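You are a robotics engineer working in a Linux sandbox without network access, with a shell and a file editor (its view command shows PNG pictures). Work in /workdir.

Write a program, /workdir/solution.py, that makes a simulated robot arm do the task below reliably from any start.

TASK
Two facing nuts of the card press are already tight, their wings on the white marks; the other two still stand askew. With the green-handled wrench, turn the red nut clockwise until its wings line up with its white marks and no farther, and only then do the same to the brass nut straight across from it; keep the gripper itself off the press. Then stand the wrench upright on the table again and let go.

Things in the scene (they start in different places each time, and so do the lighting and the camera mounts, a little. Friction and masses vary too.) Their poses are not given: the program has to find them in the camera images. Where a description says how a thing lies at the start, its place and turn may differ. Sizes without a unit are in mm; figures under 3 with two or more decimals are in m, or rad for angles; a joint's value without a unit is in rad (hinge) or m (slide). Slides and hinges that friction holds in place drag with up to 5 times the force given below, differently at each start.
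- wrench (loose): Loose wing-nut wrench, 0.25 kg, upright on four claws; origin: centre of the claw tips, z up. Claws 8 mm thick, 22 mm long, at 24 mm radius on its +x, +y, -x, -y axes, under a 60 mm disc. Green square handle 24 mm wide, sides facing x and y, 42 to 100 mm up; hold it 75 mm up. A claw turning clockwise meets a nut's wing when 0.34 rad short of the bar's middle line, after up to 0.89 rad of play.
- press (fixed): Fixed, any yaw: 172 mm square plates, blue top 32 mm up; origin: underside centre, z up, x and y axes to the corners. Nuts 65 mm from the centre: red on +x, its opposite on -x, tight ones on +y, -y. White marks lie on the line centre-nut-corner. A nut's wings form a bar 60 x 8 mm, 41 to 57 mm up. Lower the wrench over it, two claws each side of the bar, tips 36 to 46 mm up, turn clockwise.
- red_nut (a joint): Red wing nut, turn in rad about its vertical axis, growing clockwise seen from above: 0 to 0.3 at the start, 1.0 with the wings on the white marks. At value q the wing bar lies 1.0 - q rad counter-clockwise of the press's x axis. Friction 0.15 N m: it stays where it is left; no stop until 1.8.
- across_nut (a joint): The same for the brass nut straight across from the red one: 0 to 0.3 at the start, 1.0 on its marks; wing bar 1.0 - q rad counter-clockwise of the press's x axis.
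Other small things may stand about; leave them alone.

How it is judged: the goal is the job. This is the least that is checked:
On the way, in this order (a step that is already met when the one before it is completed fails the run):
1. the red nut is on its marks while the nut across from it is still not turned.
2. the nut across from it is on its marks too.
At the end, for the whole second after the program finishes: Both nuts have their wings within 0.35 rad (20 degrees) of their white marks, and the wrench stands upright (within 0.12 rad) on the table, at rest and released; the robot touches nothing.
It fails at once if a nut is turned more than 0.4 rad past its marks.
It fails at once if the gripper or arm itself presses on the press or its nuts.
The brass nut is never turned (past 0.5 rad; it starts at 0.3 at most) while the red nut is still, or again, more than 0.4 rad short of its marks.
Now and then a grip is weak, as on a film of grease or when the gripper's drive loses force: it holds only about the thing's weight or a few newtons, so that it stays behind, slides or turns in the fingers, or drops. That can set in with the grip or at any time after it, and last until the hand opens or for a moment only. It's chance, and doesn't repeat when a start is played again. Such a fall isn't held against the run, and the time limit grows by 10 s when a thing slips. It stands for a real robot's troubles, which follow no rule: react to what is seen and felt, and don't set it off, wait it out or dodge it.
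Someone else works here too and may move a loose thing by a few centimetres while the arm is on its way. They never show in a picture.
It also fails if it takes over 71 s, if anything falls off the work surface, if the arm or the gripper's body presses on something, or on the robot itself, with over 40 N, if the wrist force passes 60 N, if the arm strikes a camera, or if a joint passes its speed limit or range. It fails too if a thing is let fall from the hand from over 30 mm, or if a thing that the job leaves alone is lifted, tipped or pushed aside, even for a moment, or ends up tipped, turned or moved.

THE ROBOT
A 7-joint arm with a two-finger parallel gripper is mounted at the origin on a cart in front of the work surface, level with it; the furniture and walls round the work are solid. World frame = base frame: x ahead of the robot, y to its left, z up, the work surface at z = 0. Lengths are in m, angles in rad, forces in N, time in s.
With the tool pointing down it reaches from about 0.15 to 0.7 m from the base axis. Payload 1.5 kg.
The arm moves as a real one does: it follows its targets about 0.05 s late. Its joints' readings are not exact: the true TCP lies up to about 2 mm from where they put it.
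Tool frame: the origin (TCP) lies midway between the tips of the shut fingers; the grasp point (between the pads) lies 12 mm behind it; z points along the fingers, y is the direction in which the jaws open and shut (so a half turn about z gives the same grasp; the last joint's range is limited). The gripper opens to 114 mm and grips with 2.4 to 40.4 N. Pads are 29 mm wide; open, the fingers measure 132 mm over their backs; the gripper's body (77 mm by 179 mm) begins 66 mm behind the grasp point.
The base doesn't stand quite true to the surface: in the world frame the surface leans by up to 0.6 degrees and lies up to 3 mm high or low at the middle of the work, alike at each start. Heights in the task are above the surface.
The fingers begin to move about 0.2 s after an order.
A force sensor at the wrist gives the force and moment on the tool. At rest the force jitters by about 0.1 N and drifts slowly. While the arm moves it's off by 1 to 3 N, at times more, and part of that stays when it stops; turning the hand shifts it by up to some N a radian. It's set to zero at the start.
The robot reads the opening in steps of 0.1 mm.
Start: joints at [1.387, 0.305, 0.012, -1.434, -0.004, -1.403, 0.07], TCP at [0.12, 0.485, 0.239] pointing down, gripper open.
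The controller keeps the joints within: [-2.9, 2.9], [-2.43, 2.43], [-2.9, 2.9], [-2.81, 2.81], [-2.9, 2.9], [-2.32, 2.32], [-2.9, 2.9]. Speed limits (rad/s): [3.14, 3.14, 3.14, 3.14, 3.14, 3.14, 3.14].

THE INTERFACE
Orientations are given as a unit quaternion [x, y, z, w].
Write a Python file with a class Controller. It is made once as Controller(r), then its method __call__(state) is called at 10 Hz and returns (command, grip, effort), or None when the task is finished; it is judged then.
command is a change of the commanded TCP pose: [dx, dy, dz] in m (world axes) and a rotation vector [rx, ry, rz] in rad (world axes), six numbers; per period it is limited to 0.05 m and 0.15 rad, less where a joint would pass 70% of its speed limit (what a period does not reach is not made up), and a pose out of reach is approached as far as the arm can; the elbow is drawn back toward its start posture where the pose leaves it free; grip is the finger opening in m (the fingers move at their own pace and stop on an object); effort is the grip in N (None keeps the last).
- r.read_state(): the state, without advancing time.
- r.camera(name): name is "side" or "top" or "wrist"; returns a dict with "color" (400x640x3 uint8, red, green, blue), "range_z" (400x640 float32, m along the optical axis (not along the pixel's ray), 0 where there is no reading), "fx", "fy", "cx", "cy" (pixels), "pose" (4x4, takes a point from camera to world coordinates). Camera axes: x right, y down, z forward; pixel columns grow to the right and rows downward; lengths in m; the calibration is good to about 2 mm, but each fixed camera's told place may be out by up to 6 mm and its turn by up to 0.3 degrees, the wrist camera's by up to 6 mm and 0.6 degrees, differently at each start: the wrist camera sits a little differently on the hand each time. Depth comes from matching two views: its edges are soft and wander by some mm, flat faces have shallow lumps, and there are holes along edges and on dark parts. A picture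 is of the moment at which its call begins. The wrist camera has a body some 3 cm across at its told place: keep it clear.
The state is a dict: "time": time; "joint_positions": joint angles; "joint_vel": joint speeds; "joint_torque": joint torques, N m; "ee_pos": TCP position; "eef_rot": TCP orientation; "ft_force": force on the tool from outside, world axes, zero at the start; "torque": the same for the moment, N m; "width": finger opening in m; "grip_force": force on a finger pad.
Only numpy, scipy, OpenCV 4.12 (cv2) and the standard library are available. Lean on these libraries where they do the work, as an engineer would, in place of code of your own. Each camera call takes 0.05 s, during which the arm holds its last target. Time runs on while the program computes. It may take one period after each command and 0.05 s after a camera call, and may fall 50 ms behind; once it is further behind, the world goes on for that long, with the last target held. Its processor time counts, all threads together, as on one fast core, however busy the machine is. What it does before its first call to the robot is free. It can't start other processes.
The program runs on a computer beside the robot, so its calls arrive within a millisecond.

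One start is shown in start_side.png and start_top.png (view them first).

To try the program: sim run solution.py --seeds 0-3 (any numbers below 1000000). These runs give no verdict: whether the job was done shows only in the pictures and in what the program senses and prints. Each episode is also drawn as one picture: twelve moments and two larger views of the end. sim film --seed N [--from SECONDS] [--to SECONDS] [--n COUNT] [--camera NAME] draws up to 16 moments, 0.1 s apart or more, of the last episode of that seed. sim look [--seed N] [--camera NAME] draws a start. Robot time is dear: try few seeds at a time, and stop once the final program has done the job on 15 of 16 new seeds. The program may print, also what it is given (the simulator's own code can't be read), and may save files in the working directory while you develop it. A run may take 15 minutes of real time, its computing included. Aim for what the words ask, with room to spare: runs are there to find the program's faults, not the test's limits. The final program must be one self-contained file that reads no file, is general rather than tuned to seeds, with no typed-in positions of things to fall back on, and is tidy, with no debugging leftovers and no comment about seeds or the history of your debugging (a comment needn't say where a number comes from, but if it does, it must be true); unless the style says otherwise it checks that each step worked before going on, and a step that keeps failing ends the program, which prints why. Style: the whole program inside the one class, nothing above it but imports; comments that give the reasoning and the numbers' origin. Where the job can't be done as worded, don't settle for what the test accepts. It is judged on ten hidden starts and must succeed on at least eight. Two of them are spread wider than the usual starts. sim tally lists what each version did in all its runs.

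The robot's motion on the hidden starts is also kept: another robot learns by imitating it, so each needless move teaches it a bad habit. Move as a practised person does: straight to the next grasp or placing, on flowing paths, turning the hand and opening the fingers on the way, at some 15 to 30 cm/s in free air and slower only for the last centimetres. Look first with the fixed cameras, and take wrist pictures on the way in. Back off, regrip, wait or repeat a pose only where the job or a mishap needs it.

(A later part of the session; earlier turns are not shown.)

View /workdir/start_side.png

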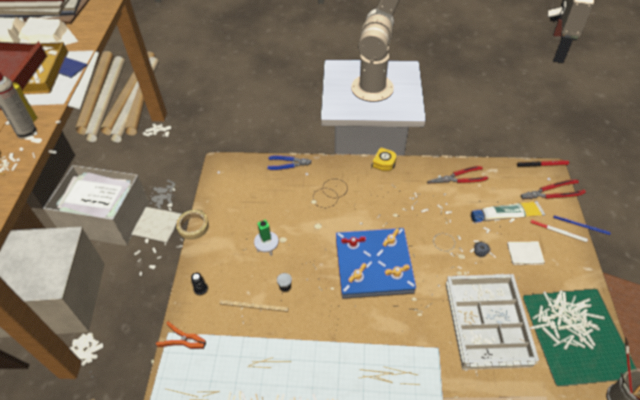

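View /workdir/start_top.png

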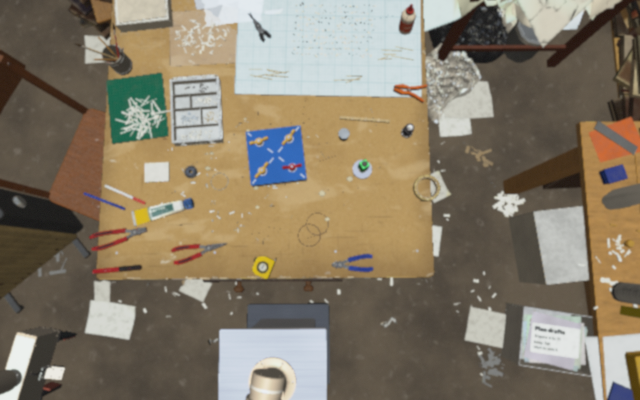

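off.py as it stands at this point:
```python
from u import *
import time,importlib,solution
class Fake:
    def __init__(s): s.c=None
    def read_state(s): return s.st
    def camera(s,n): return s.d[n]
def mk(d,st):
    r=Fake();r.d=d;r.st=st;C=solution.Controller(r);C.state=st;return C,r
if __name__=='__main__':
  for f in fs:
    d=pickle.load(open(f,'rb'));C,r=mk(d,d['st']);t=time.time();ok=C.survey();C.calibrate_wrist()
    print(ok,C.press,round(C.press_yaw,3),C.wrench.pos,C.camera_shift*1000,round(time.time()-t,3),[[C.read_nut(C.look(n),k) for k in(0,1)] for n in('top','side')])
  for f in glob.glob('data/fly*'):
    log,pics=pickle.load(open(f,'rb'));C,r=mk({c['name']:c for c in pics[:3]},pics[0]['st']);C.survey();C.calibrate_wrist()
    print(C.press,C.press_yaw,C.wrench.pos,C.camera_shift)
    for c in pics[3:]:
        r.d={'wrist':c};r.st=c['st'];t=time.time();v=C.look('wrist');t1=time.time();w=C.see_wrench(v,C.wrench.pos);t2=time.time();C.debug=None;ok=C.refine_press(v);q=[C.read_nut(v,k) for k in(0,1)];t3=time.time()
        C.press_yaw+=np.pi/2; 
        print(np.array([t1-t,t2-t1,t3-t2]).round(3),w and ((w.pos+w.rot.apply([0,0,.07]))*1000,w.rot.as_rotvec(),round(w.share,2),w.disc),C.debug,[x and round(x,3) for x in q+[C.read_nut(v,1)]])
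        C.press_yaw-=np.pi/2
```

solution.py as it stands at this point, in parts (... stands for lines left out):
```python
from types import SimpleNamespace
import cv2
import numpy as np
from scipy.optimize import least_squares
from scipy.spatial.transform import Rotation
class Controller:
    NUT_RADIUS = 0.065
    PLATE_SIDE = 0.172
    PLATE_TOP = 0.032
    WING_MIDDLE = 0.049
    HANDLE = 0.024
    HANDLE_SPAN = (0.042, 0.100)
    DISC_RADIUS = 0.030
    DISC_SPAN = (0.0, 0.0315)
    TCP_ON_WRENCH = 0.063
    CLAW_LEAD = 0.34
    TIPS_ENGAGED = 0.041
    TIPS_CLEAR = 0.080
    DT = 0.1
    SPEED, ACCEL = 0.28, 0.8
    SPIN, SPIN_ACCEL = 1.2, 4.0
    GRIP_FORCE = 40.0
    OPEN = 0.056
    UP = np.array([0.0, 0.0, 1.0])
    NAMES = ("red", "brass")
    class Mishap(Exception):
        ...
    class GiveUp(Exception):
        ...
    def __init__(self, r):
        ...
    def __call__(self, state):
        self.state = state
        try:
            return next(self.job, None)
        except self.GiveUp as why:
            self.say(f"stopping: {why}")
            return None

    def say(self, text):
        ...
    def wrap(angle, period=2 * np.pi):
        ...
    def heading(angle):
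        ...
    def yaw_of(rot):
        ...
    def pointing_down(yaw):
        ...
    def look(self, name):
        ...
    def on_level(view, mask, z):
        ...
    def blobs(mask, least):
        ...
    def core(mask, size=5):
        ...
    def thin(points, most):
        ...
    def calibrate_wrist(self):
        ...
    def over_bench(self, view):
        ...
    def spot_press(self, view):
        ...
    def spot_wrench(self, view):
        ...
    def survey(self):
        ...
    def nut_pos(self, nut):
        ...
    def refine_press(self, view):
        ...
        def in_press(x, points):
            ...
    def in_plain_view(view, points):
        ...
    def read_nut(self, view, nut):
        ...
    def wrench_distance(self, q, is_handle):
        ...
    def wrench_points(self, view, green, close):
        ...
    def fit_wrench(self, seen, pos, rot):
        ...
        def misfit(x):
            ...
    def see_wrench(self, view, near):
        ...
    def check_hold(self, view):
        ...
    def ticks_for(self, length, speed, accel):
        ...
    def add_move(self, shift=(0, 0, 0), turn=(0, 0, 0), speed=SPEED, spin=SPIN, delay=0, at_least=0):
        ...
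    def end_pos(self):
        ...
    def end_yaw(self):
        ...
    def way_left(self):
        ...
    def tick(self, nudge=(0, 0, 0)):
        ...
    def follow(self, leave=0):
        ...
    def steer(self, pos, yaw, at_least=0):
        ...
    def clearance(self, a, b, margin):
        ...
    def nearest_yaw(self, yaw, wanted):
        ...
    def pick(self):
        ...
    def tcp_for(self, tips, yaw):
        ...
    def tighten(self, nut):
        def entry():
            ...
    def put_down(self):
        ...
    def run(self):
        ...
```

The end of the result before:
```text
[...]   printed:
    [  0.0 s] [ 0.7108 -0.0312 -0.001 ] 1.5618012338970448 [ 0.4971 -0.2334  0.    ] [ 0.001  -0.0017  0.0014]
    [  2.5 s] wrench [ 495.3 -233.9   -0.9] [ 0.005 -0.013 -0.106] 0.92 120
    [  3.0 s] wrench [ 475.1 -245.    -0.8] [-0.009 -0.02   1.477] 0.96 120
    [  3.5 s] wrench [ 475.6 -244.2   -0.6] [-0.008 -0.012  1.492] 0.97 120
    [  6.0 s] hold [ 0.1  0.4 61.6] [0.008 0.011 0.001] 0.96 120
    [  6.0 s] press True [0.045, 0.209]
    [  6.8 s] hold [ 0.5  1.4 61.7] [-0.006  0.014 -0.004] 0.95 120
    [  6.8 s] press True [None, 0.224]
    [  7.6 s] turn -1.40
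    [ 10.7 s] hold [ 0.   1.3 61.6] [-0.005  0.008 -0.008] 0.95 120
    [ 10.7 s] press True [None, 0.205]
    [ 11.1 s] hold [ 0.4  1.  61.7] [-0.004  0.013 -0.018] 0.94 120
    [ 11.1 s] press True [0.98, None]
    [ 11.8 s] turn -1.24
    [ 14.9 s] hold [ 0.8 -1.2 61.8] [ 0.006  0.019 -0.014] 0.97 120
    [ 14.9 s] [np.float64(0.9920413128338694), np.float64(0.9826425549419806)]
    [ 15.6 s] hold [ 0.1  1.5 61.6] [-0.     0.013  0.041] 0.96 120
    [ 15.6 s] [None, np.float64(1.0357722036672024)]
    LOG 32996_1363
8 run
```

```bash
cd /workdir; cp solution.py v1.py; cat > solution.py <<'E'
from types import SimpleNamespace

import cv2
import numpy as np
from scipy.optimize import least_squares
from scipy.spatial.transform import Rotation


class Controller:
    """Tightens the red wing nut, then the brass one across from it, and puts the wrench back.

    The fixed cameras give the rough layout. Wrist pictures taken on the way refine it, show how
    the wrench sits in the hand and confirm each nut. The job is a generator that yields one
    command per period. A hand pose is (x, y, z, yaw, pitch), pitch being about the jaws' axis.
    """

    # Sizes from the task sheet (m, rad).
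    PLATE_SIDE, PLATE_TOP = 0.172, 0.032
    NUT_RADIUS = 0.065
    WING_MIDDLE, WING_TOP = 0.049, 0.057
    HANDLE_WIDTH, HANDLE_FOOT, HANDLE_TOP = 0.024, 0.042, 0.100
    DISC_RADIUS, CLAW_RADIUS, CLAW_LENGTH = 0.030, 0.024, 0.022
    CLAW_LEAD = 0.34                # a claw meets the wing this far before the bar's middle line
    PAD_SETBACK = 0.012             # grasp point behind the TCP
    GRASP_HEIGHT = 0.075 - PAD_SETBACK
    TIPS_ENGAGED = 0.041            # middle of the allowed 36 to 46 mm
    DISC_TOP = 0.0315               # not on the sheet: measured in wrist depth pictures

    TIPS_CLEAR = 0.080              # carrying height: 23 mm over the wings
    HOVER = 0.135                   # finger tips some 3 cm over the standing wrench
    OPENING = 0.056                 # 16 mm to spare on each side, yet shut in 0.3 s
    FIRM = 40.0                     # N; on a 24 mm square it holds 0.96 N m, a nut needs up to 0.75
    LOOSE = 3.0                     # N; lets the handle swivel between the pads
    ON_MARKS = 0.12                 # a third of the allowed 0.35 rad; farther off is turned again
    DT = 0.1
    SPEED, ACCEL = 0.28, 0.8
    SPIN, SPIN_ACCEL = 1.2, 4.0
    MOST_MISHAPS = 8
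    UP = np.array([0.0, 0.0, 1.0])
    NAMES = ("red", "brass")

    class Mishap(Exception):
        """A step went wrong in a way that can be put right."""

    class GiveUp(Exception):
        """The job cannot go on."""

    def __init__(self, r):
        self.r = r
        self.rays = {}
        self.camera_shift = np.zeros(3)
        self.plan = np.zeros((0, 5))            # the pose steps still to be sent, one row a period
        self.last_step = np.zeros(5)
        self.opening, self.effort = self.OPENING, self.FIRM
        self.held = None                        # claw tips in the tool frame while the wrench is held
        self.slipping = False
        self.touching = False
        self.nut_turn = [0.15, 0.15]            # middle of the start range, until seen
        self.nut_seen = [False, False]
        self.home = None
        self.job = self.run()

    def __call__(self, state):
        self.state = state
        try:
            return next(self.job, None)
        except self.GiveUp as why:
            self.say(f"stopping: {why}")
            return None

    def say(self, text):
        print(f"[{self.state['time']:4.1f} s] {text}")

    # ------------------------------------------------------------------ geometry

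    @staticmethod
    def wrap(angle, period=2 * np.pi):
        return (angle + period / 2) % period - period / 2

    @staticmethod
    def heading(angle):
        return np.array([np.cos(angle), np.sin(angle), 0.0])

    @staticmethod
    def bearing(vector):
        return np.arctan2(vector[1], vector[0])

    @staticmethod
    def apart(a, b):
        """Horizontal distance."""
        return np.hypot(a[..., 0] - float(b[0]), a[..., 1] - float(b[1]))

    @staticmethod
    def hand_rot(yaw, pitch=0.0):
        return Rotation.from_euler("xyz", [np.pi, pitch, yaw])

    def tilt(self, wrench):
        return np.arccos(np.clip(wrench.rot.apply(self.UP)[2], -1, 1))

    def nut_pos(self, nut):
        return self.press + self.NUT_RADIUS * self.heading(self.press_yaw + nut * np.pi)

    def bar_angle(self, nut):
        return self.press_yaw + 1.0 - self.nut_turn[nut]

    def seated_on(self, nut, tips):
        centre = self.nut_pos(nut)
        return self.apart(tips, centre) < 0.015 and tips[2] - centre[2] < self.WING_TOP

    def next_nut(self):
        return next((nut for nut in (0, 1) if abs(self.nut_turn[nut] - 1.0) > self.ON_MARKS), None)

    def tips(self):
        return self.state["ee_pos"] + Rotation.from_quat(self.state["eef_rot"]).apply(self.held)

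    def hand_for(self, tips, yaw):
        return np.r_[tips - self.hand_rot(yaw).apply(self.held), yaw, 0.0]

    # ------------------------------------------------------------------ pictures

    def look(self, name):
        """A picture as world points and colour masks. Hue bands are wide, as the lighting varies."""
        state = self.r.read_state()
        pic = self.r.camera(name)
        hand_rot = Rotation.from_quat(state["eef_rot"])
        rot, eye, depth = pic["pose"][:3, :3], pic["pose"][:3, 3], pic["range_z"]
        if name == "wrist":
            eye = eye + hand_rot.apply(self.camera_shift)
        if name not in self.rays:
            v, u = np.indices(depth.shape)
            self.rays[name] = np.dstack([(u - pic["cx"]) / pic["fx"], (v - pic["cy"]) / pic["fy"],
                                         np.ones(depth.shape)]).astype(np.float32)
        rays = cv2.transform(self.rays[name], rot)
        hue, sat, val = cv2.split(cv2.cvtColor(pic["color"], cv2.COLOR_RGB2HSV))
        valid = depth > 0
        return SimpleNamespace(
            pic=pic, eye=eye, rot=rot, rays=rays, depth=depth, valid=valid,
            xyz=rays * depth[..., None] + eye.astype(np.float32),
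            hand_pos=np.array(state["ee_pos"]), hand_rot=hand_rot, width=state["width"],
            blue=valid & (hue > 98) & (hue < 125) & (sat > 90),
            green=valid & (hue > 45) & (hue < 85) & (sat > 80) & (val > 25),
            red=valid & ((hue < 8) | (hue > 168)) & (sat > 70),
            tan=valid & (hue > 9) & (hue < 35) & (sat > 70),        # brass, and the bench's wood
            pale=valid & (sat < 60) & (val > 80))                   # white marks, steel disc

    @staticmethod
    def on_level(view, mask, z):
        """Where the masked pixels' rays meet a known level: sharper than their depth readings."""
        rays = view.rays[mask]
        return view.eye + rays * ((z - view.eye[2]) / rays[:, 2:])

    @staticmethod
    def blobs(mask, least):
        _, labels, stats, _ = cv2.connectedComponentsWithStats(mask.astype(np.uint8))
        areas = stats[:, cv2.CC_STAT_AREA]
        return [labels == k for k in 1 + np.argsort(-areas[1:])[:6] if areas[k] >= least]

    @staticmethod
    def core(mask, size=5):
        """The mask without its rim, where depth is unreliable."""
        return cv2.erode(mask.astype(np.uint8), np.ones((size, size), np.uint8)) > 0

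    @staticmethod
    def thin(points, most):
        return points[np.linspace(0, len(points) - 1, min(most, len(points))).astype(int)].astype(float)

    @staticmethod
    def in_plain_view(view, points):
        x, y, z = ((points - view.eye) @ view.rot).T
        u = np.round(x / z * view.pic["fx"] + view.pic["cx"]).astype(int)
        v = np.round(y / z * view.pic["fy"] + view.pic["cy"]).astype(int)
        rows, columns = view.depth.shape
        if min(u.min(), v.min()) < 0 or u.max() >= columns or v.max() >= rows:
            return False
        return not np.any(view.valid[v, u] & (view.depth[v, u] < z - 0.025))

    def calibrate_wrist(self):
        """The told mount is up to 6 mm out; the red finger pads, whose place is known, show how."""
        view = self.look("wrist")
        p = view.hand_rot.inv().apply(view.xyz[view.red & (view.depth < 0.2)] - view.hand_pos)
        p = p[(abs(p[:, 0]) < 0.03) & (abs(p[:, 2] + 0.025) < 0.04) & (abs(abs(p[:, 1]) - view.width / 2) < 0.012)]
        pads = [p[p[:, 1] < 0], p[p[:, 1] > 0]]
        if min(map(len, pads)) < 100:
            self.say("finger pads not seen: using the wrist camera's told place")
            return
        seen = np.mean([[np.percentile(q[:, 0], 98), np.median(q[:, 1]), np.percentile(q[:, 2], 2)]
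                        for q in pads], axis=0)
        # Side edge: half the 29 mm pad. Rear edge: the pads' length as measured in wrist pictures.
        self.camera_shift = np.clip([0.0145, 0.0, -0.0505] - seen, -0.008, 0.008)

    # ------------------------------------------------------------------ the layout, from afar

    @staticmethod
    def on_bench(view):
        """Pixels in the arm's reach, ahead of the cart and below the waiting hand."""
        x, y, z = np.moveaxis(view.xyz, -1, 0)
        return view.valid & (x > 0.1) & (x * x + y * y < 0.9 ** 2) & (z > -0.02) & (z < 0.2)

    def spot_press(self, view):
        """Origin and yaw of the press: a blue square of the right size, x toward its red nut."""
        z = view.xyz[..., 2]
        for blob in self.blobs(view.blue & self.on_bench(view) & (abs(z - self.PLATE_TOP) < 0.02), 500):
            top = np.median(z[blob])
            centre, sides, degrees = cv2.minAreaRect(self.on_level(view, blob, top)[:, :2].astype(np.float32))
            if max(abs(np.array(sides) - self.PLATE_SIDE)) > 0.025:
                continue
            centre = np.r_[centre, top - self.PLATE_TOP]
            corners = np.radians(degrees) + np.pi / 4 + np.arange(4) * np.pi / 2
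            red = view.xyz[view.red & (z > top - 0.005)]
            votes = [np.sum(self.apart(red, centre + self.NUT_RADIUS * self.heading(a)) < 0.035) for a in corners]
            if max(votes) >= 10:
                return centre, corners[np.argmax(votes)]
        return None

    def spot_wrench(self, view):
        """Foot of the green thing whose height and girth best match the standing handle."""
        best, best_miss = None, 0.03
        for blob in self.blobs(view.green & self.on_bench(view) & (view.xyz[..., 2] > self.HANDLE_FOOT), 12):
            p = view.xyz[blob]
            top = np.percentile(p[:, 2], 90)
            girth = np.median(self.apart(p, np.median(p, axis=0)))
            miss = abs(top - self.HANDLE_TOP) + abs(girth - self.HANDLE_WIDTH / 2)
            if miss < best_miss:
                best, best_miss = np.r_[np.median(p[p[:, 2] > top - 0.02, :2], axis=0), 0.0], miss
        return best

    def spot_lost_wrench(self, near):
        """The raised green patch nearest to where the wrench was lost, in either fixed camera."""
        found = []
        for name in ("top", "side"):
            view = self.look(name)
            mask = view.green & self.on_bench(view) & (view.xyz[..., 2] > 0.01) & (self.apart(view.xyz, near) < 0.25)
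            found += [np.median(view.xyz[blob], axis=0) for blob in self.blobs(mask, 20)]
        return min(found, key=lambda p: self.apart(p, near), default=None)

    def map_bench(self, view):
        """Note what must be flown over, and how much bare wood lies round each bench point."""
        z = cv2.medianBlur(np.ascontiguousarray(view.xyz[..., 2]), 5)
        bench = self.on_bench(view)
        vacated = bench & (self.apart(view.xyz, self.wrench.pos) < 0.05)
        wood = bench & view.tan & (z < 0.02)
        level = np.median(z[wood])
        self.clutter = view.xyz[bench & ~vacated & (z > 0.02)]
        # The opening drops specks (crumbs, depth holes) from the taken area.
        taken = ~((wood & (z < level + 0.008)) | vacated)
        taken = cv2.morphologyEx(taken.astype(np.uint8), cv2.MORPH_OPEN, np.ones((3, 3), np.uint8))
        room = cv2.distanceTransform(1 - taken, cv2.DIST_L2, 3) * view.depth / view.pic["fx"]
        self.spots, self.room = self.on_level(view, room > 0.02, level), room[room > 0.02]

    def survey(self):
        views = [self.look("top"), self.look("side")]
        presses = [p for p in map(self.spot_press, views) if p is not None]
        wrenches = [w for w in map(self.spot_wrench, views) if w is not None]
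        if not presses or not wrenches:
            return False
        self.press, self.press_yaw = np.mean([p[0] for p in presses], axis=0), presses[0][1]
        self.press_weight = 0.0
        self.wrench = SimpleNamespace(pos=wrenches[0], rot=None)
        self.map_bench(views[0])
        return True

    def free_spot(self, near, room):
        """The nearest bench point in easy reach with that much bare wood round it."""
        reach = self.apart(self.spots, (0, 0))
        spots = self.spots[(self.room > room) & (reach > 0.3) & (reach < 0.68)]
        if len(spots) == 0:
            return self.home
        return np.r_[spots[np.argmin(self.apart(spots, near)), :2], self.home[2]]

    def highest_between(self, a, b):
        """Top of the clutter within 6 cm of a straight path; a few stray points are ignored."""
        way, p = (b - a)[:2], self.clutter[:, :2] - a[:2]
        along = np.clip(p @ way / max(way @ way, 1e-9), 0, 1)
        z = self.clutter[np.linalg.norm(p - np.outer(along, way), axis=1) < 0.06, 2]
        return np.sort(z)[-5] if len(z) >= 5 else 0.0

    # ------------------------------------------------------------------ the press, from close by

    def refine_press(self, view):
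        """Fit the two lines of white marks; a partly hidden mark still lies on its line."""
        blue = view.xyz[view.blue][::7]
        blue = blue[(self.apart(blue, self.press) < 0.12) & (abs(blue[:, 2] - self.press[2] - self.PLATE_TOP) < 0.015)]
        if len(blue) < 500:
            return
        top = float(np.median(blue[:, 2]))
        marks = self.on_level(view, view.pale & (abs(view.xyz[..., 2] - top) < 0.005), top)[:, :2]

        def in_press(pose, points):
            c, s = np.cos(pose[2]), np.sin(pose[2])
            return (points - pose[:2]) @ np.array([[c, -s], [s, c]])

        pose = np.r_[self.press[:2], self.press_yaw]
        for gate in (0.012, 0.004):                 # first the fixed cameras' error, then a mark's width
            q = abs(in_press(pose, marks))
            along, across = q.max(axis=1), q.min(axis=1)
            off_washers = abs(along - self.NUT_RADIUS) > 0.027
            keep = (across < gate) & (along > 0.012) & (along < 0.114) & off_washers
            points, axis = marks[keep], q[keep].argmin(axis=1)
            if min(np.sum(axis == 0), np.sum(axis == 1)) < 60:
                return
            pose = least_squares(lambda x: in_press(x, points)[np.arange(len(axis)), axis], pose,
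                                 loss="soft_l1", f_scale=0.002, x_scale=[1, 1, 10], max_nfev=8).x
        # The camera's turn error grows with distance, so near views count for more.
        weight = len(points) / np.sum((view.eye - self.press) ** 2) ** 2
        self.press_weight += weight
        share = weight / self.press_weight
        self.press = self.press + share * (np.r_[pose[:2], top - self.PLATE_TOP] - self.press)
        self.press_yaw += share * (pose[2] - self.press_yaw)

    def read_nut(self, view, nut):
        """The nut's turn from the line through its two wings; None unless both show whole."""
        middle = self.nut_pos(nut) + self.WING_MIDDLE * self.UP
        mask = (view.tan if nut else view.red) & (abs(view.xyz[..., 2] - middle[2] - 0.003) < 0.012)
        p = (self.on_level(view, mask, middle[2]) - middle) @ [1, 1j, 0]
        wings = p[(abs(p) > 0.017) & (abs(p) < 0.036)]      # outside the round hub
        side = (wings * np.exp(-0.5j * np.angle(np.sum(wings ** 2)))).real > 0
        pixel_area = np.sum((view.eye - middle) ** 2) / view.pic["fx"] ** 2
        if min(np.sum(side), np.sum(~side)) * pixel_area < 60e-6:   # a wing's top is 13 x 8 mm out there
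            return None
        angle = np.angle(wings[side].mean() - wings[~side].mean())
        outline = [middle + a * self.heading(angle) + b * self.heading(angle + np.pi / 2)
                   for a in (-0.03, -0.02, 0.02, 0.03) for b in (-0.006, 0.006)]
        if not self.in_plain_view(view, np.array(outline)):
            return None
        return 1.0 - self.wrap(angle - self.press_yaw, np.pi)

    def study_press(self, view):
        self.refine_press(view)
        for nut in (0, 1):
            turn = self.read_nut(view, nut) if self.press_weight else None
            if turn is not None:
                self.nut_turn[nut], self.nut_seen[nut] = turn, True

    # ------------------------------------------------------------------ the wrench, from close by

    def wrench_points(self, view, green, close):
        inner = self.core(green)
        if inner.sum() < 60:
            return None
        return SimpleNamespace(handle=self.thin(view.xyz[inner], 220), pale=view.xyz[self.core(view.pale) & close],
                               outline=self.thin(view.rays[green & ~self.core(green, 3)], 160), eye=view.eye)

    def surface_distance(self, q, is_handle):
        """Signed distance of wrench-frame points from the handle's box or the head's cylinder."""
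        low, high = np.where(is_handle[:, None], (self.HANDLE_FOOT, self.HANDLE_TOP), (0.0, self.DISC_TOP)).T
        side = np.where(is_handle, abs(q[:, :2]).max(axis=1) - self.HANDLE_WIDTH / 2,
                        np.hypot(q[:, 0], q[:, 1]) - self.DISC_RADIUS)
        end = np.maximum(low - q[:, 2], q[:, 2] - high)
        return np.hypot(np.maximum(side, 0), np.maximum(end, 0)) + np.minimum(np.maximum(side, end), 0)

    def fit_wrench(self, seen, pos, rot):
        """Refine a guess of the wrench's pose. The score is the share of points that agree with it."""
        pivot = (self.HANDLE_FOOT + self.HANDLE_TOP) / 2 * self.UP
        back = rot.inv()
        q = back.apply(seen.pale - pos)
        on_disc = (abs(np.hypot(q[:, 0], q[:, 1]) - self.CLAW_RADIUS) < 0.008) & (abs(q[:, 2] - self.DISC_TOP) < 0.015)
        disc = self.thin(seen.pale[on_disc], 120)
        points = back.apply(np.vstack([seen.handle, disc]) - pos) - pivot
        is_handle = np.arange(len(points)) < len(seen.handle)
        eye, outline = back.apply(seen.eye - pos) - pivot, back.apply(seen.outline)
        lever = 0.03                                # puts turns and shifts on one scale

        def misfit(x):
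            turn = cv2.Rodrigues(x[3:] / lever)[0]
            # Depth leaves the sideways place loose; the colour outline pins it, since each of its
            # rays must touch the handle's square (10.5 mm half-width plus rounded corners).
            normal = (outline @ turn)[:, 1::-1] * [-1, 1]
            normal /= np.linalg.norm(normal, axis=1, keepdims=True)
            stray = abs(normal @ ((eye - x[:3]) @ turn)[:2]) - 0.0105 * abs(normal).sum(axis=1) - 0.0012
            return np.r_[self.surface_distance((points - x[:3]) @ turn + pivot, is_handle),
                         2 * np.maximum(stray, 0), 0.1 * x]

        fit = least_squares(misfit, np.zeros(6), loss="soft_l1", f_scale=0.0007, x_scale=0.01, ftol=1e-3, max_nfev=15)
        turn = Rotation.from_rotvec(fit.x[3:] / lever)
        score = np.mean(abs(fit.fun[:-6]) < 0.0015) * min(len(disc) / 30, 1.0)      # no disc, no wrench
        return SimpleNamespace(pos=pos + rot.apply(fit.x[:3] + pivot - turn.apply(pivot)), rot=rot * turn, score=score)

    def see_wrench(self, view, near):
        """The wrench's pose in a wrist picture, standing or fallen; None if it is not there."""
        close = (self.apart(view.xyz, near) < 0.15) & (view.xyz[..., 2] > 0.006)
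        for blob in self.blobs(view.green & close, 200)[:3]:
            seen = self.wrench_points(view, blob, close)
            if seen is None:
                continue
            long_axis = np.linalg.svd(seen.handle - seen.handle.mean(axis=0), full_matrices=False)[2][0]
            fits = []
            for axis in (self.UP, long_axis, -long_axis):
                frame = Rotation.align_vectors([axis], [self.UP])[0]
                q = frame.inv().apply(seen.handle)
                centre, _, degrees = cv2.minAreaRect(q[:, :2].astype(np.float32))
                pos = frame.apply(np.r_[centre, np.percentile(q[:, 2], 97) - self.HANDLE_TOP])
                fits += [self.fit_wrench(seen, pos, frame * Rotation.from_euler("z", degrees + d, degrees=True))
                         for d in (0, 45)]
                best = max(fits, key=lambda fit: fit.score)
                if best.score > 0.88:               # good fits score about 0.95
                    break
            if best.score > 0.7:
                return best
        return None

    def check_hold(self, view):
        """Measure where the claw tips are in the hand, and note if the wrench has slid or swung."""
        close = np.linalg.norm(view.xyz - view.hand_pos.astype(np.float32), axis=2) < 0.11
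        seen = self.wrench_points(view, view.green & close, close)
        fit = seen and self.fit_wrench(seen, view.hand_pos + view.hand_rot.apply(self.held),
                                       view.hand_rot * self.hand_rot(0.0))
        if not fit or fit.score < 0.88:
            fit = self.see_wrench(view, view.hand_pos)
        if fit is None:
            self.note_slip("the wrench is not seen where it was gripped")
            return
        x, _, z = view.hand_rot.inv().apply(fit.pos - view.hand_pos)
        lean = view.hand_rot.inv().apply(fit.rot.apply(self.UP))[0]
        self.held = np.array([x, 0.0, z])           # the jaws centre it sideways
        if abs(z - self.GRASP_HEIGHT) > 0.006 or abs(x) > 0.010 or abs(lean) > 0.1:
            self.note_slip(f"the wrench slid {1000 * (z - self.GRASP_HEIGHT):.0f} mm and swung {lean:.2f} rad")

    def note_slip(self, what):
        if not self.slipping:
            self.say(what)
        self.slipping = True

    # ------------------------------------------------------------------ motion

    def periods(self, length, speed, accel):
        seconds = length / speed + speed / accel if length > speed ** 2 / accel else 2 * np.sqrt(length / accel)
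        return int(np.ceil(seconds / self.DT))

    def add_move(self, change, speed=SPEED, spin=SPIN, delay=0, at_least=2):
        """Lay a ramped move over the plan. Overlapping moves add up, which rounds the corners."""
        change = np.r_[change, np.zeros(5 - len(change))]
        travel = self.periods(np.linalg.norm(change[:3]), speed, self.ACCEL)
        turning = self.periods(np.linalg.norm(change[3:]), spin, self.SPIN_ACCEL)
        n, delay = max(travel, turning, at_least), max(delay, 0)
        ramp = speed / self.ACCEL if travel >= turning else spin / self.SPIN_ACCEL
        middle = np.arange(n) + 0.5
        pace = np.minimum(np.minimum(middle, n - middle), ramp / self.DT)
        self.plan = np.vstack([self.plan, np.zeros((max(0, delay + n - len(self.plan)), 5))])
        self.plan[delay:delay + n] += np.outer(pace / pace.sum(), change)
        return delay + n

    def goal(self):
        return self.target + self.plan.sum(axis=0)

    def way_left(self):
        return self.apart(self.goal(), self.target)

    def steer(self, pose):
        """Bend the rest of the plan so that it ends above a new pose."""
        self.add_move((pose - self.goal()) * [1, 1, 0, 1, 1], at_least=max(3, len(self.plan)))

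    def halt(self):
        self.plan = np.zeros((0, 5))

    def tick(self):
        """Send one period of the plan, then check what the hand feels."""
        step, self.plan = self.plan[:1].sum(axis=0), self.plan[1:]
        # What exceeds a period's limits would be lost, so it is put off to the next periods.
        excess = max(np.linalg.norm(step[:3]) / 0.033, np.linalg.norm(step[3:]) / 0.135)
        if excess > 1:
            self.add_move(step - step / excess)
            step = step / excess
        rot = self.hand_rot(*self.target[3:])
        command = np.r_[step[:3], (self.hand_rot(*(self.target + step)[3:]) * rot.inv()).as_rotvec()]
        if not self.touching and np.linalg.norm(self.last_step[:3]) < 0.005:
            # Slow and free: trim away the standing error, less the arm's lag of half a period.
            error = np.r_[self.target[:3] - self.state["ee_pos"],
                          (rot * Rotation.from_quat(self.state["eef_rot"]).inv()).as_rotvec()]
            lag = 0.55 * np.r_[self.last_step[:3], 0.0, 0.0, self.last_step[3]]
            limit = np.repeat([0.002, 0.01], 3)
            command += np.clip(0.2 * (error - lag), -limit, limit)
        self.target, self.last_step = self.target + step, step
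        yield command, self.opening, self.effort

        if self.held is not None:
            if self.state["width"] < 0.6 * self.HANDLE_WIDTH:
                self.forget_wrench()
                raise self.Mishap("the wrench left the fingers")
            if self.state["width"] > self.HANDLE_WIDTH + 0.0015:
                self.note_slip("the handle is turning in the fingers")
            if self.state["grip_force"] < 0.5 * self.effort:
                self.note_slip("the grip has gone weak")
        force = np.array(self.state["ft_force"])
        if np.linalg.norm(force) > 35:              # well short of the 60 N limit
            yield 0.004 * np.r_[force / np.linalg.norm(force), 0, 0, 0], self.opening, self.effort
            raise self.Mishap("the hand met something")

    def follow(self, leave=0):
        while len(self.plan) > leave:
            yield from self.tick()

    def follow_until_touch(self, leave=0, force=6.0):
        """Go on down the plan; stop and return True if something pushes back (motion alone reads 3 N)."""
        before = self.state["ft_force"][2]
        while len(self.plan) > leave:
            yield from self.tick()
            if self.state["ft_force"][2] - before > force:
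                self.halt()
                self.add_move((self.state["ee_pos"] - self.target[:3]) * self.UP)
                yield from self.follow()
                return True
        return False

    def rise_to(self, z):
        if self.target[2] < z:
            self.add_move((z - self.goal()[2]) * self.UP, speed=0.2)
            yield from self.follow()

    # ------------------------------------------------------------------ taking the wrench

    def forget_wrench(self):
        self.wrench = SimpleNamespace(pos=self.tips(), rot=None)
        self.held, self.slipping = None, False

    def open_hand(self):
        self.opening, self.effort = self.OPENING, self.FIRM
        for _ in range(15):
            if self.state["width"] > 0.036:         # past the handle's 34 mm diagonal
                self.touching = False
                return
            yield from self.tick()
        raise self.Mishap("the hand does not open")

    def close_hand(self):
        self.opening = 0.0
        for _ in range(15):
            before = self.state["width"]
            yield from self.tick()
            width = self.state["width"]
            if self.state["grip_force"] > 0.5 * self.effort and width < self.HANDLE_WIDTH + 0.0015:
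                break
            if width < self.OPENING - 0.01 and abs(width - before) < 0.0002:
                break
        if abs(width - self.HANDLE_WIDTH) > 0.002:
            raise self.Mishap(f"the fingers stopped at {1000 * width:.0f} mm, not on the handle's flats")

    def grasp_pose(self, wrench, yaw):
        """The hand pose on the handle's flats nearest to that yaw."""
        if wrench.rot is None:
            return np.r_[wrench.pos, yaw, 0.0]
        axis = wrench.rot.apply(self.UP)
        if self.tilt(wrench) > self.FALLEN:
            # Straight down, jaws across the handle, as near its end as the 29 mm pads allow.
            yaw += self.wrap(self.bearing(axis) - yaw, np.pi)
            return np.r_[wrench.pos + 0.085 * axis - self.PAD_SETBACK * self.UP, yaw, 0.0]
        yaw += self.wrap(self.bearing(wrench.rot.apply([1, 0, 0])) - yaw, np.pi / 2)
        pitch = np.arcsin(axis @ self.heading(yaw))
        return np.r_[wrench.pos + self.GRASP_HEIGHT * axis, yaw, pitch if abs(pitch) > 0.05 else 0.0]

    FALLEN = 0.35                   # tilt beyond which it no longer stands on its own

    def find_wrench(self):
        """After letting go or a drop: look until the wrench lies still."""
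        yield from self.open_hand()
        before = None
        for _ in range(8):
            seen = self.see_wrench(self.look("wrist"), self.wrench.pos)
            if seen is None:
                break
            self.wrench = seen
            if before is not None and np.linalg.norm(seen.pos - before.pos) < 0.004:
                return
            before = seen
            yield from self.tick()
        yield from self.rise_to(self.press[2] + self.WING_TOP + self.HOVER)
        spotted = self.spot_lost_wrench(self.wrench.pos)
        self.wrench = SimpleNamespace(pos=self.wrench.pos if spotted is None else spotted * [1, 1, 0], rot=None)

    def approach(self, yaw):
        """Fly to above the wrench, which may be moved meanwhile; returns the grasp pose."""
        pose = self.grasp_pose(self.wrench, yaw)
        hover = max(self.wrench.pos[2] + self.HOVER, self.highest_between(self.target, pose) + 0.04)
        climb = hover - self.target[2]
        delay = self.add_move(climb * self.UP, speed=0.2) - 1 if climb > 0.005 else 0
        n = self.add_move((pose - self.target) * [1, 1, 0, 1, 1], delay=delay)
        if climb < 0:
            self.add_move(climb * self.UP, delay=n // 3, at_least=n - n // 3)
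        yield from self.follow(leave=n - delay)
        last = 0.015
        for distance in [d for d in (0.22, 0.10) if d < self.way_left()] + 3 * [last]:
            while self.way_left() > distance:
                yield from self.tick()
            view = self.look("wrist")
            seen = self.see_wrench(view, self.wrench.pos)
            self.study_press(view)
            if seen is not None:
                self.wrench = seen
                pose = self.grasp_pose(seen, pose[3])
                self.steer(pose)
                if distance == last and self.way_left() < 2 * last:
                    return pose, view
            yield from self.tick()
        raise self.Mishap("the wrench is not under the hand")

    def pick(self):
        # Joint 7 is centred when the hand's yaw equals its bearing from the base. Starting
        # counter-clockwise of that leaves room for turning clockwise.
        outward = self.bearing(self.wrench.pos)
        yaw = outward + 0.6 if self.home is None else np.clip(self.target[3], outward - 0.1, outward + 1.2)
        pose = self.grasp_pose(self.wrench, yaw)
        standing = self.wrench.rot is not None and self.tilt(self.wrench) < self.FALLEN
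        if standing and self.apart(pose, self.target) < 0.010 and self.target[2] > pose[2] - 0.015:
            self.steer(pose)                        # the open fingers are round it, or right above
        else:
            pose, view = yield from self.approach(yaw)
            if self.tilt(self.wrench) > self.FALLEN:
                yield from self.stand_up(pose, view)
                return
        if self.home is None:
            self.home = self.wrench.pos
        self.add_move((pose[2] - self.goal()[2]) * self.UP, speed=0.15, delay=len(self.plan) - 3)
        # The fingers start 0.2 s after the order, so it is given that long before arriving.
        if (yield from self.follow_until_touch(leave=2)):
            yield from self.rise_to(self.wrench.pos[2] + self.HOVER)
            raise self.Mishap("the fingers landed on something")
        yield from self.close_hand()
        self.held = self.GRASP_HEIGHT * self.UP

    def stand_up(self, pose, view):
        raise self.GiveUp(f"fallen {self.wrench.pos} {self.wrench.rot.apply(self.UP)} {self.wrench.score}")
        yield

    # ------------------------------------------------------------------ carrying and turning

    def lift_and_go(self, place, yaw):
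        """Plan the way to above a place, and check during the lift that the wrench comes along."""
        tips = self.tips()
        height = max(place[2] + self.TIPS_CLEAR, self.highest_between(tips, place) + 0.015)
        pose = self.hand_for(np.r_[place[:2], height], yaw)
        climb = pose[2] - self.goal()[2]
        if climb < 0.015:                           # already aloft
            self.add_move(pose - self.goal())
            return
        # Off a nut, go gently and straight up until the claws are free: brisk starts sway the hand.
        off_nut = any(self.seated_on(nut, tips) for nut in (0, 1))
        n = self.add_move(climb * self.UP, speed=0.1 if off_nut else 0.2)
        self.add_move(pose - self.goal(), delay=n - (2 if off_nut else 3))
        if not self.slipping:
            for _ in range(3):
                yield from self.tick()
            self.check_hold(self.look("wrist"))
            if self.slipping:
                raise self.Mishap("the wrench is staying behind")

    def carry(self, aim, nut):
        """Carry the wrench to above aim() = (place, yaw), which sharpens with each picture.

        The first picture comes once the nut just left shows beside the disc, the last one just
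        before arriving. Returns False if the pictures show that another nut needs the wrench first.
        """
        yield from self.lift_and_go(*aim())
        way, last = self.way_left(), 0.015
        for distance in [*np.arange(way - 0.11, 0.05, -0.15), last]:
            yield from self.tick()
            while self.way_left() > distance:
                self.mind_slip()
                yield from self.tick()
            view = self.look("wrist")
            self.check_hold(view)
            self.study_press(view)
            self.mind_slip()
            if self.next_nut() != nut:
                return False
            self.steer(self.hand_for(*aim()))
        return True

    def mind_slip(self):
        """A slipping wrench goes on only if its goal is as near as any bare piece of bench."""
        if self.slipping and self.apart(self.free_spot(self.target, 0.05), self.target) < self.way_left() - 0.02:
            raise self.Mishap("setting the wrench down to grip it afresh")

    def entry_yaw(self, nut):
        """A hand yaw that puts the claws midway between the wings, with little turning to get there."""
        outward = self.bearing(self.nut_pos(nut))
        first = outward - 0.9                       # leaves joint 7 room for the longest turn
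        yaws = first + (self.bar_angle(nut) + np.pi / 4 - first) % (np.pi / 2) + np.array([0, np.pi / 2])
        if nut == 1:                                # the red nut is to be checked: not behind the hand
            yaws = yaws[np.cos(yaws - self.press_yaw) > -0.7]
        return yaws[np.argmin(abs(yaws - (self.goal()[3] + outward + 0.65) / 2))]

    def seat(self, nut):
        """Bring the claws down round the nut. Returns False if another nut is due instead."""
        rough = self.entry_yaw(nut)

        def aim():
            return self.nut_pos(nut), rough + self.wrap(self.bar_angle(nut) + np.pi / 4 - rough, np.pi / 2)

        if not (yield from self.carry(aim, nut)):
            return False
        if not self.press_weight:
            raise self.GiveUp("the wrist camera does not find the press's marks")
        depth = self.hand_for(self.nut_pos(nut) + self.TIPS_ENGAGED * self.UP, rough)[2]
        self.add_move((depth - self.goal()[2]) * self.UP, speed=0.08, delay=len(self.plan) - 2)
        if (yield from self.follow_until_touch()):
            self.check_hold(self.look("wrist"))
        if self.tips()[2] - self.press[2] > self.TIPS_ENGAGED + 0.008:
            # The wings are not where they were thought to be; the next try is an eighth turn on.
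            self.nut_turn[nut] += np.pi / 4 if self.nut_turn[nut] < 0.4 else -0.4
            raise self.Mishap(f"the claws landed on the {self.NAMES[nut]} nut's wings")
        return True

    def turn(self, nut):
        """Turn the seated wrench until the wings lie on the marks, and ease off them again."""
        way = np.sign(1.0 - self.nut_turn[nut])     # clockwise, unless a knock sent the nut too far
        yaw = self.goal()[3]
        claw_to_bar = (way * (yaw - self.bar_angle(nut))) % (np.pi / 2)
        finish = yaw - way * (claw_to_bar - self.CLAW_LEAD) - (1.0 - self.nut_turn[nut])
        self.touching, self.nut_seen[nut] = True, False
        force_free, moment_free = np.array(self.state["ft_force"]), self.state["torque"][2]
        # The hand swings round the wrench's axis, which may be a little off its own.
        self.add_move(self.hand_for(self.nut_pos(nut) + self.TIPS_ENGAGED * self.UP, finish) - self.goal(), spin=0.9)
        drag, wound_up = 0.0, False
        while len(self.plan) or np.any(self.last_step):
            if self.slipping:
                raise self.Mishap("gripping the wrench afresh on the nut")
            # Off centre, one claw drives alone and pushes the hand aside: give way to that push.
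            push = (self.state["ft_force"] - force_free) * [1, 1, 0]
            size = np.linalg.norm(push)
            if size > 4 and len(self.plan) > 1:
                self.plan[0, :3] += push / size * min(1e-4 * (size - 4), 0.0015)
            if len(self.plan) == 3 and not wound_up:
                # Under load the hand's yaw was measured to trail by 0.01 rad plus 0.03 per N m.
                self.add_move([0, 0, 0, -way * (0.01 + 0.03 * drag)], at_least=3)
                wound_up = True
            yield from self.tick()
            drag = way * (self.state["torque"][2] - moment_free)
            if drag > 0.08 and not self.slipping:   # half the least friction: the nut is being driven
                hand_yaw = self.bearing(Rotation.from_quat(self.state["eef_rot"]).apply([1, 0, 0]))
                self.nut_turn[nut] = 1.0 - self.wrap(hand_yaw - finish)
        self.add_move([0, 0, 0, way * 0.4])         # back to the middle of the play
        yield from self.follow(leave=4)
        self.touching = False
        if abs(self.nut_turn[nut] - 1.0) > self.ON_MARKS:
            raise self.Mishap(f"the {self.NAMES[nut]} nut was not felt to turn")

    def tighten(self, nut):
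        if self.seated_on(nut, self.tips()) or (yield from self.seat(nut)):
            yield from self.turn(nut)

    # ------------------------------------------------------------------ letting go

    def lower_and_let_go(self, floor):
        """Down to the floor's height, the last centimetre by feel, and open the hand there."""
        drop = self.goal()[2] - self.held[2] - floor
        if drop > 0.012:
            self.add_move((0.008 - drop) * self.UP, speed=0.15, delay=len(self.plan) - 2)
            drop = 0.008
        touched = yield from self.follow_until_touch(leave=1)
        if not touched:
            self.touching = True
            self.add_move(-(max(drop, 0) + 0.004) * self.UP, speed=0.025)
            yield from self.follow_until_touch(force=2.0)       # the floor takes over its 2.5 N weight
        self.forget_wrench()
        yield from self.open_hand()

    def put_back(self):
        # Turn on the way only as far as needed for the camera to see the nut just left.
        back, yaw = self.bearing(self.nut_pos(1) - self.home), self.goal()[3]
        off = self.wrap(yaw - back)
        yaw += 0.0 if self.nut_seen[1] else np.clip(off, -2.0, 2.0) - off
        outward = self.bearing(self.home)
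        yaw = np.clip(yaw, outward - 2.4, outward + 2.4)
        if (yield from self.carry(lambda: (self.home, yaw), None)):
            yield from self.lower_and_let_go(self.home[2])

    def rescue(self):
        """A weak grip may last until the hand opens: rest the wrench somewhere near and open."""
        self.check_hold(self.look("wrist"))
        tips = self.tips()
        if any(self.seated_on(nut, tips) for nut in (0, 1)):
            floor = self.press[2] + self.WING_TOP - self.CLAW_LENGTH
        else:
            spot = self.free_spot(tips, 0.05)
            floor = spot[2]
            if tips[2] - floor > 0.02 and self.apart(spot, tips) > 0.01:
                yield from self.lift_and_go(spot, self.target[3])
                yield from self.follow(leave=2)
                self.check_hold(self.look("wrist"))
        yield from self.lower_and_let_go(floor)

    def stands_on_bench(self, wrench):
        return wrench is not None and self.tilt(wrench) < 0.1 and abs(wrench.pos[2] - self.home[2]) < 0.012

    # ------------------------------------------------------------------ the job

    def next_step(self):
        """Do whatever is due next; returns True once the job is done."""
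        if self.held is not None:
            nut = self.next_nut()
            yield from self.rescue() if self.slipping else self.put_back() if nut is None else self.tighten(nut)
            return False
        if self.next_nut() is None:
            yield from self.open_hand()
            yield from self.rise_to(self.home[2] + self.HOVER)
            if self.stands_on_bench(self.see_wrench(self.look("wrist"), self.wrench.pos)):
                return True
        if self.opening == 0.0 or self.home is not None:
            yield from self.find_wrench()
        yield from self.pick()
        return False

    def run(self):
        yaw = self.bearing(Rotation.from_quat(self.state["eef_rot"]).apply([1, 0, 0]))
        self.target = np.r_[self.state["ee_pos"], yaw, 0.0]
        if not any(self.survey() for _ in range(3)):
            raise self.GiveUp("the fixed cameras do not show both the press and the wrench")
        self.calibrate_wrist()
        mishaps = 0
        for _ in range(40):
            try:
                if (yield from self.next_step()):
                    self.say("done: " + ", ".join(
                        f"{name} nut {'seen' if seen else 'felt'} {turn - 1.0:+.3f} rad from its marks"
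                        for name, turn, seen in zip(self.NAMES, self.nut_turn, self.nut_seen)) + "; the wrench stands")
                    return
            except self.Mishap as what:
                self.say(what)
                mishaps += 1
                if mishaps > self.MOST_MISHAPS:
                    raise self.GiveUp(f"too many mishaps, the last: {what}")
                self.plan = np.outer([0.5], self.last_step)     # brake over one period
        raise self.GiveUp("the steps keep repeating without finishing the job")
E
cat > off2.py <<'E'
from off import *
o=[]
for f in fs:
    d=pickle.load(open(f,'rb'));C,r=mk(d,d['st']);t=time.time();ok=C.survey();print(time.time()-t,C.highest_between(C.wrench.pos,C.press))
    c=d['top'];im=c['color'][:,:,::-1].copy();p=(C.spots-c['pose'][:3,3])@c['pose'][:3,:3];u=(p[:,0]/p[:,2]*c['fx']+c['cx']).round().astype(int);v=(p[:,1]/p[:,2]*c['fy']+c['cy']).round().astype(int)
    for th,col in((.05,(0,255,0)),(.09,(0,0,255))): im[v[C.room>th],u[C.room>th]]=col
    o.append(im[50:320,80:480])
cv2.imwrite('a.png',np.vstack([np.hstack(o[:4]),np.hstack(o[4:])]))
E
OMP_NUM_THREADS=1 python off2.py
```

View /workdir/a.png

```text
0.0384829044342041 0.05179572
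0.027646780014038086 0.048165202
0.025983572006225586 0.055342674
0.028352022171020508 0.057507396
0.027472734451293945 0.04501283
0.024413108825683594 0.050143003
0.027832508087158203 0.047846675
0.025715351104736328 0.05775571
```

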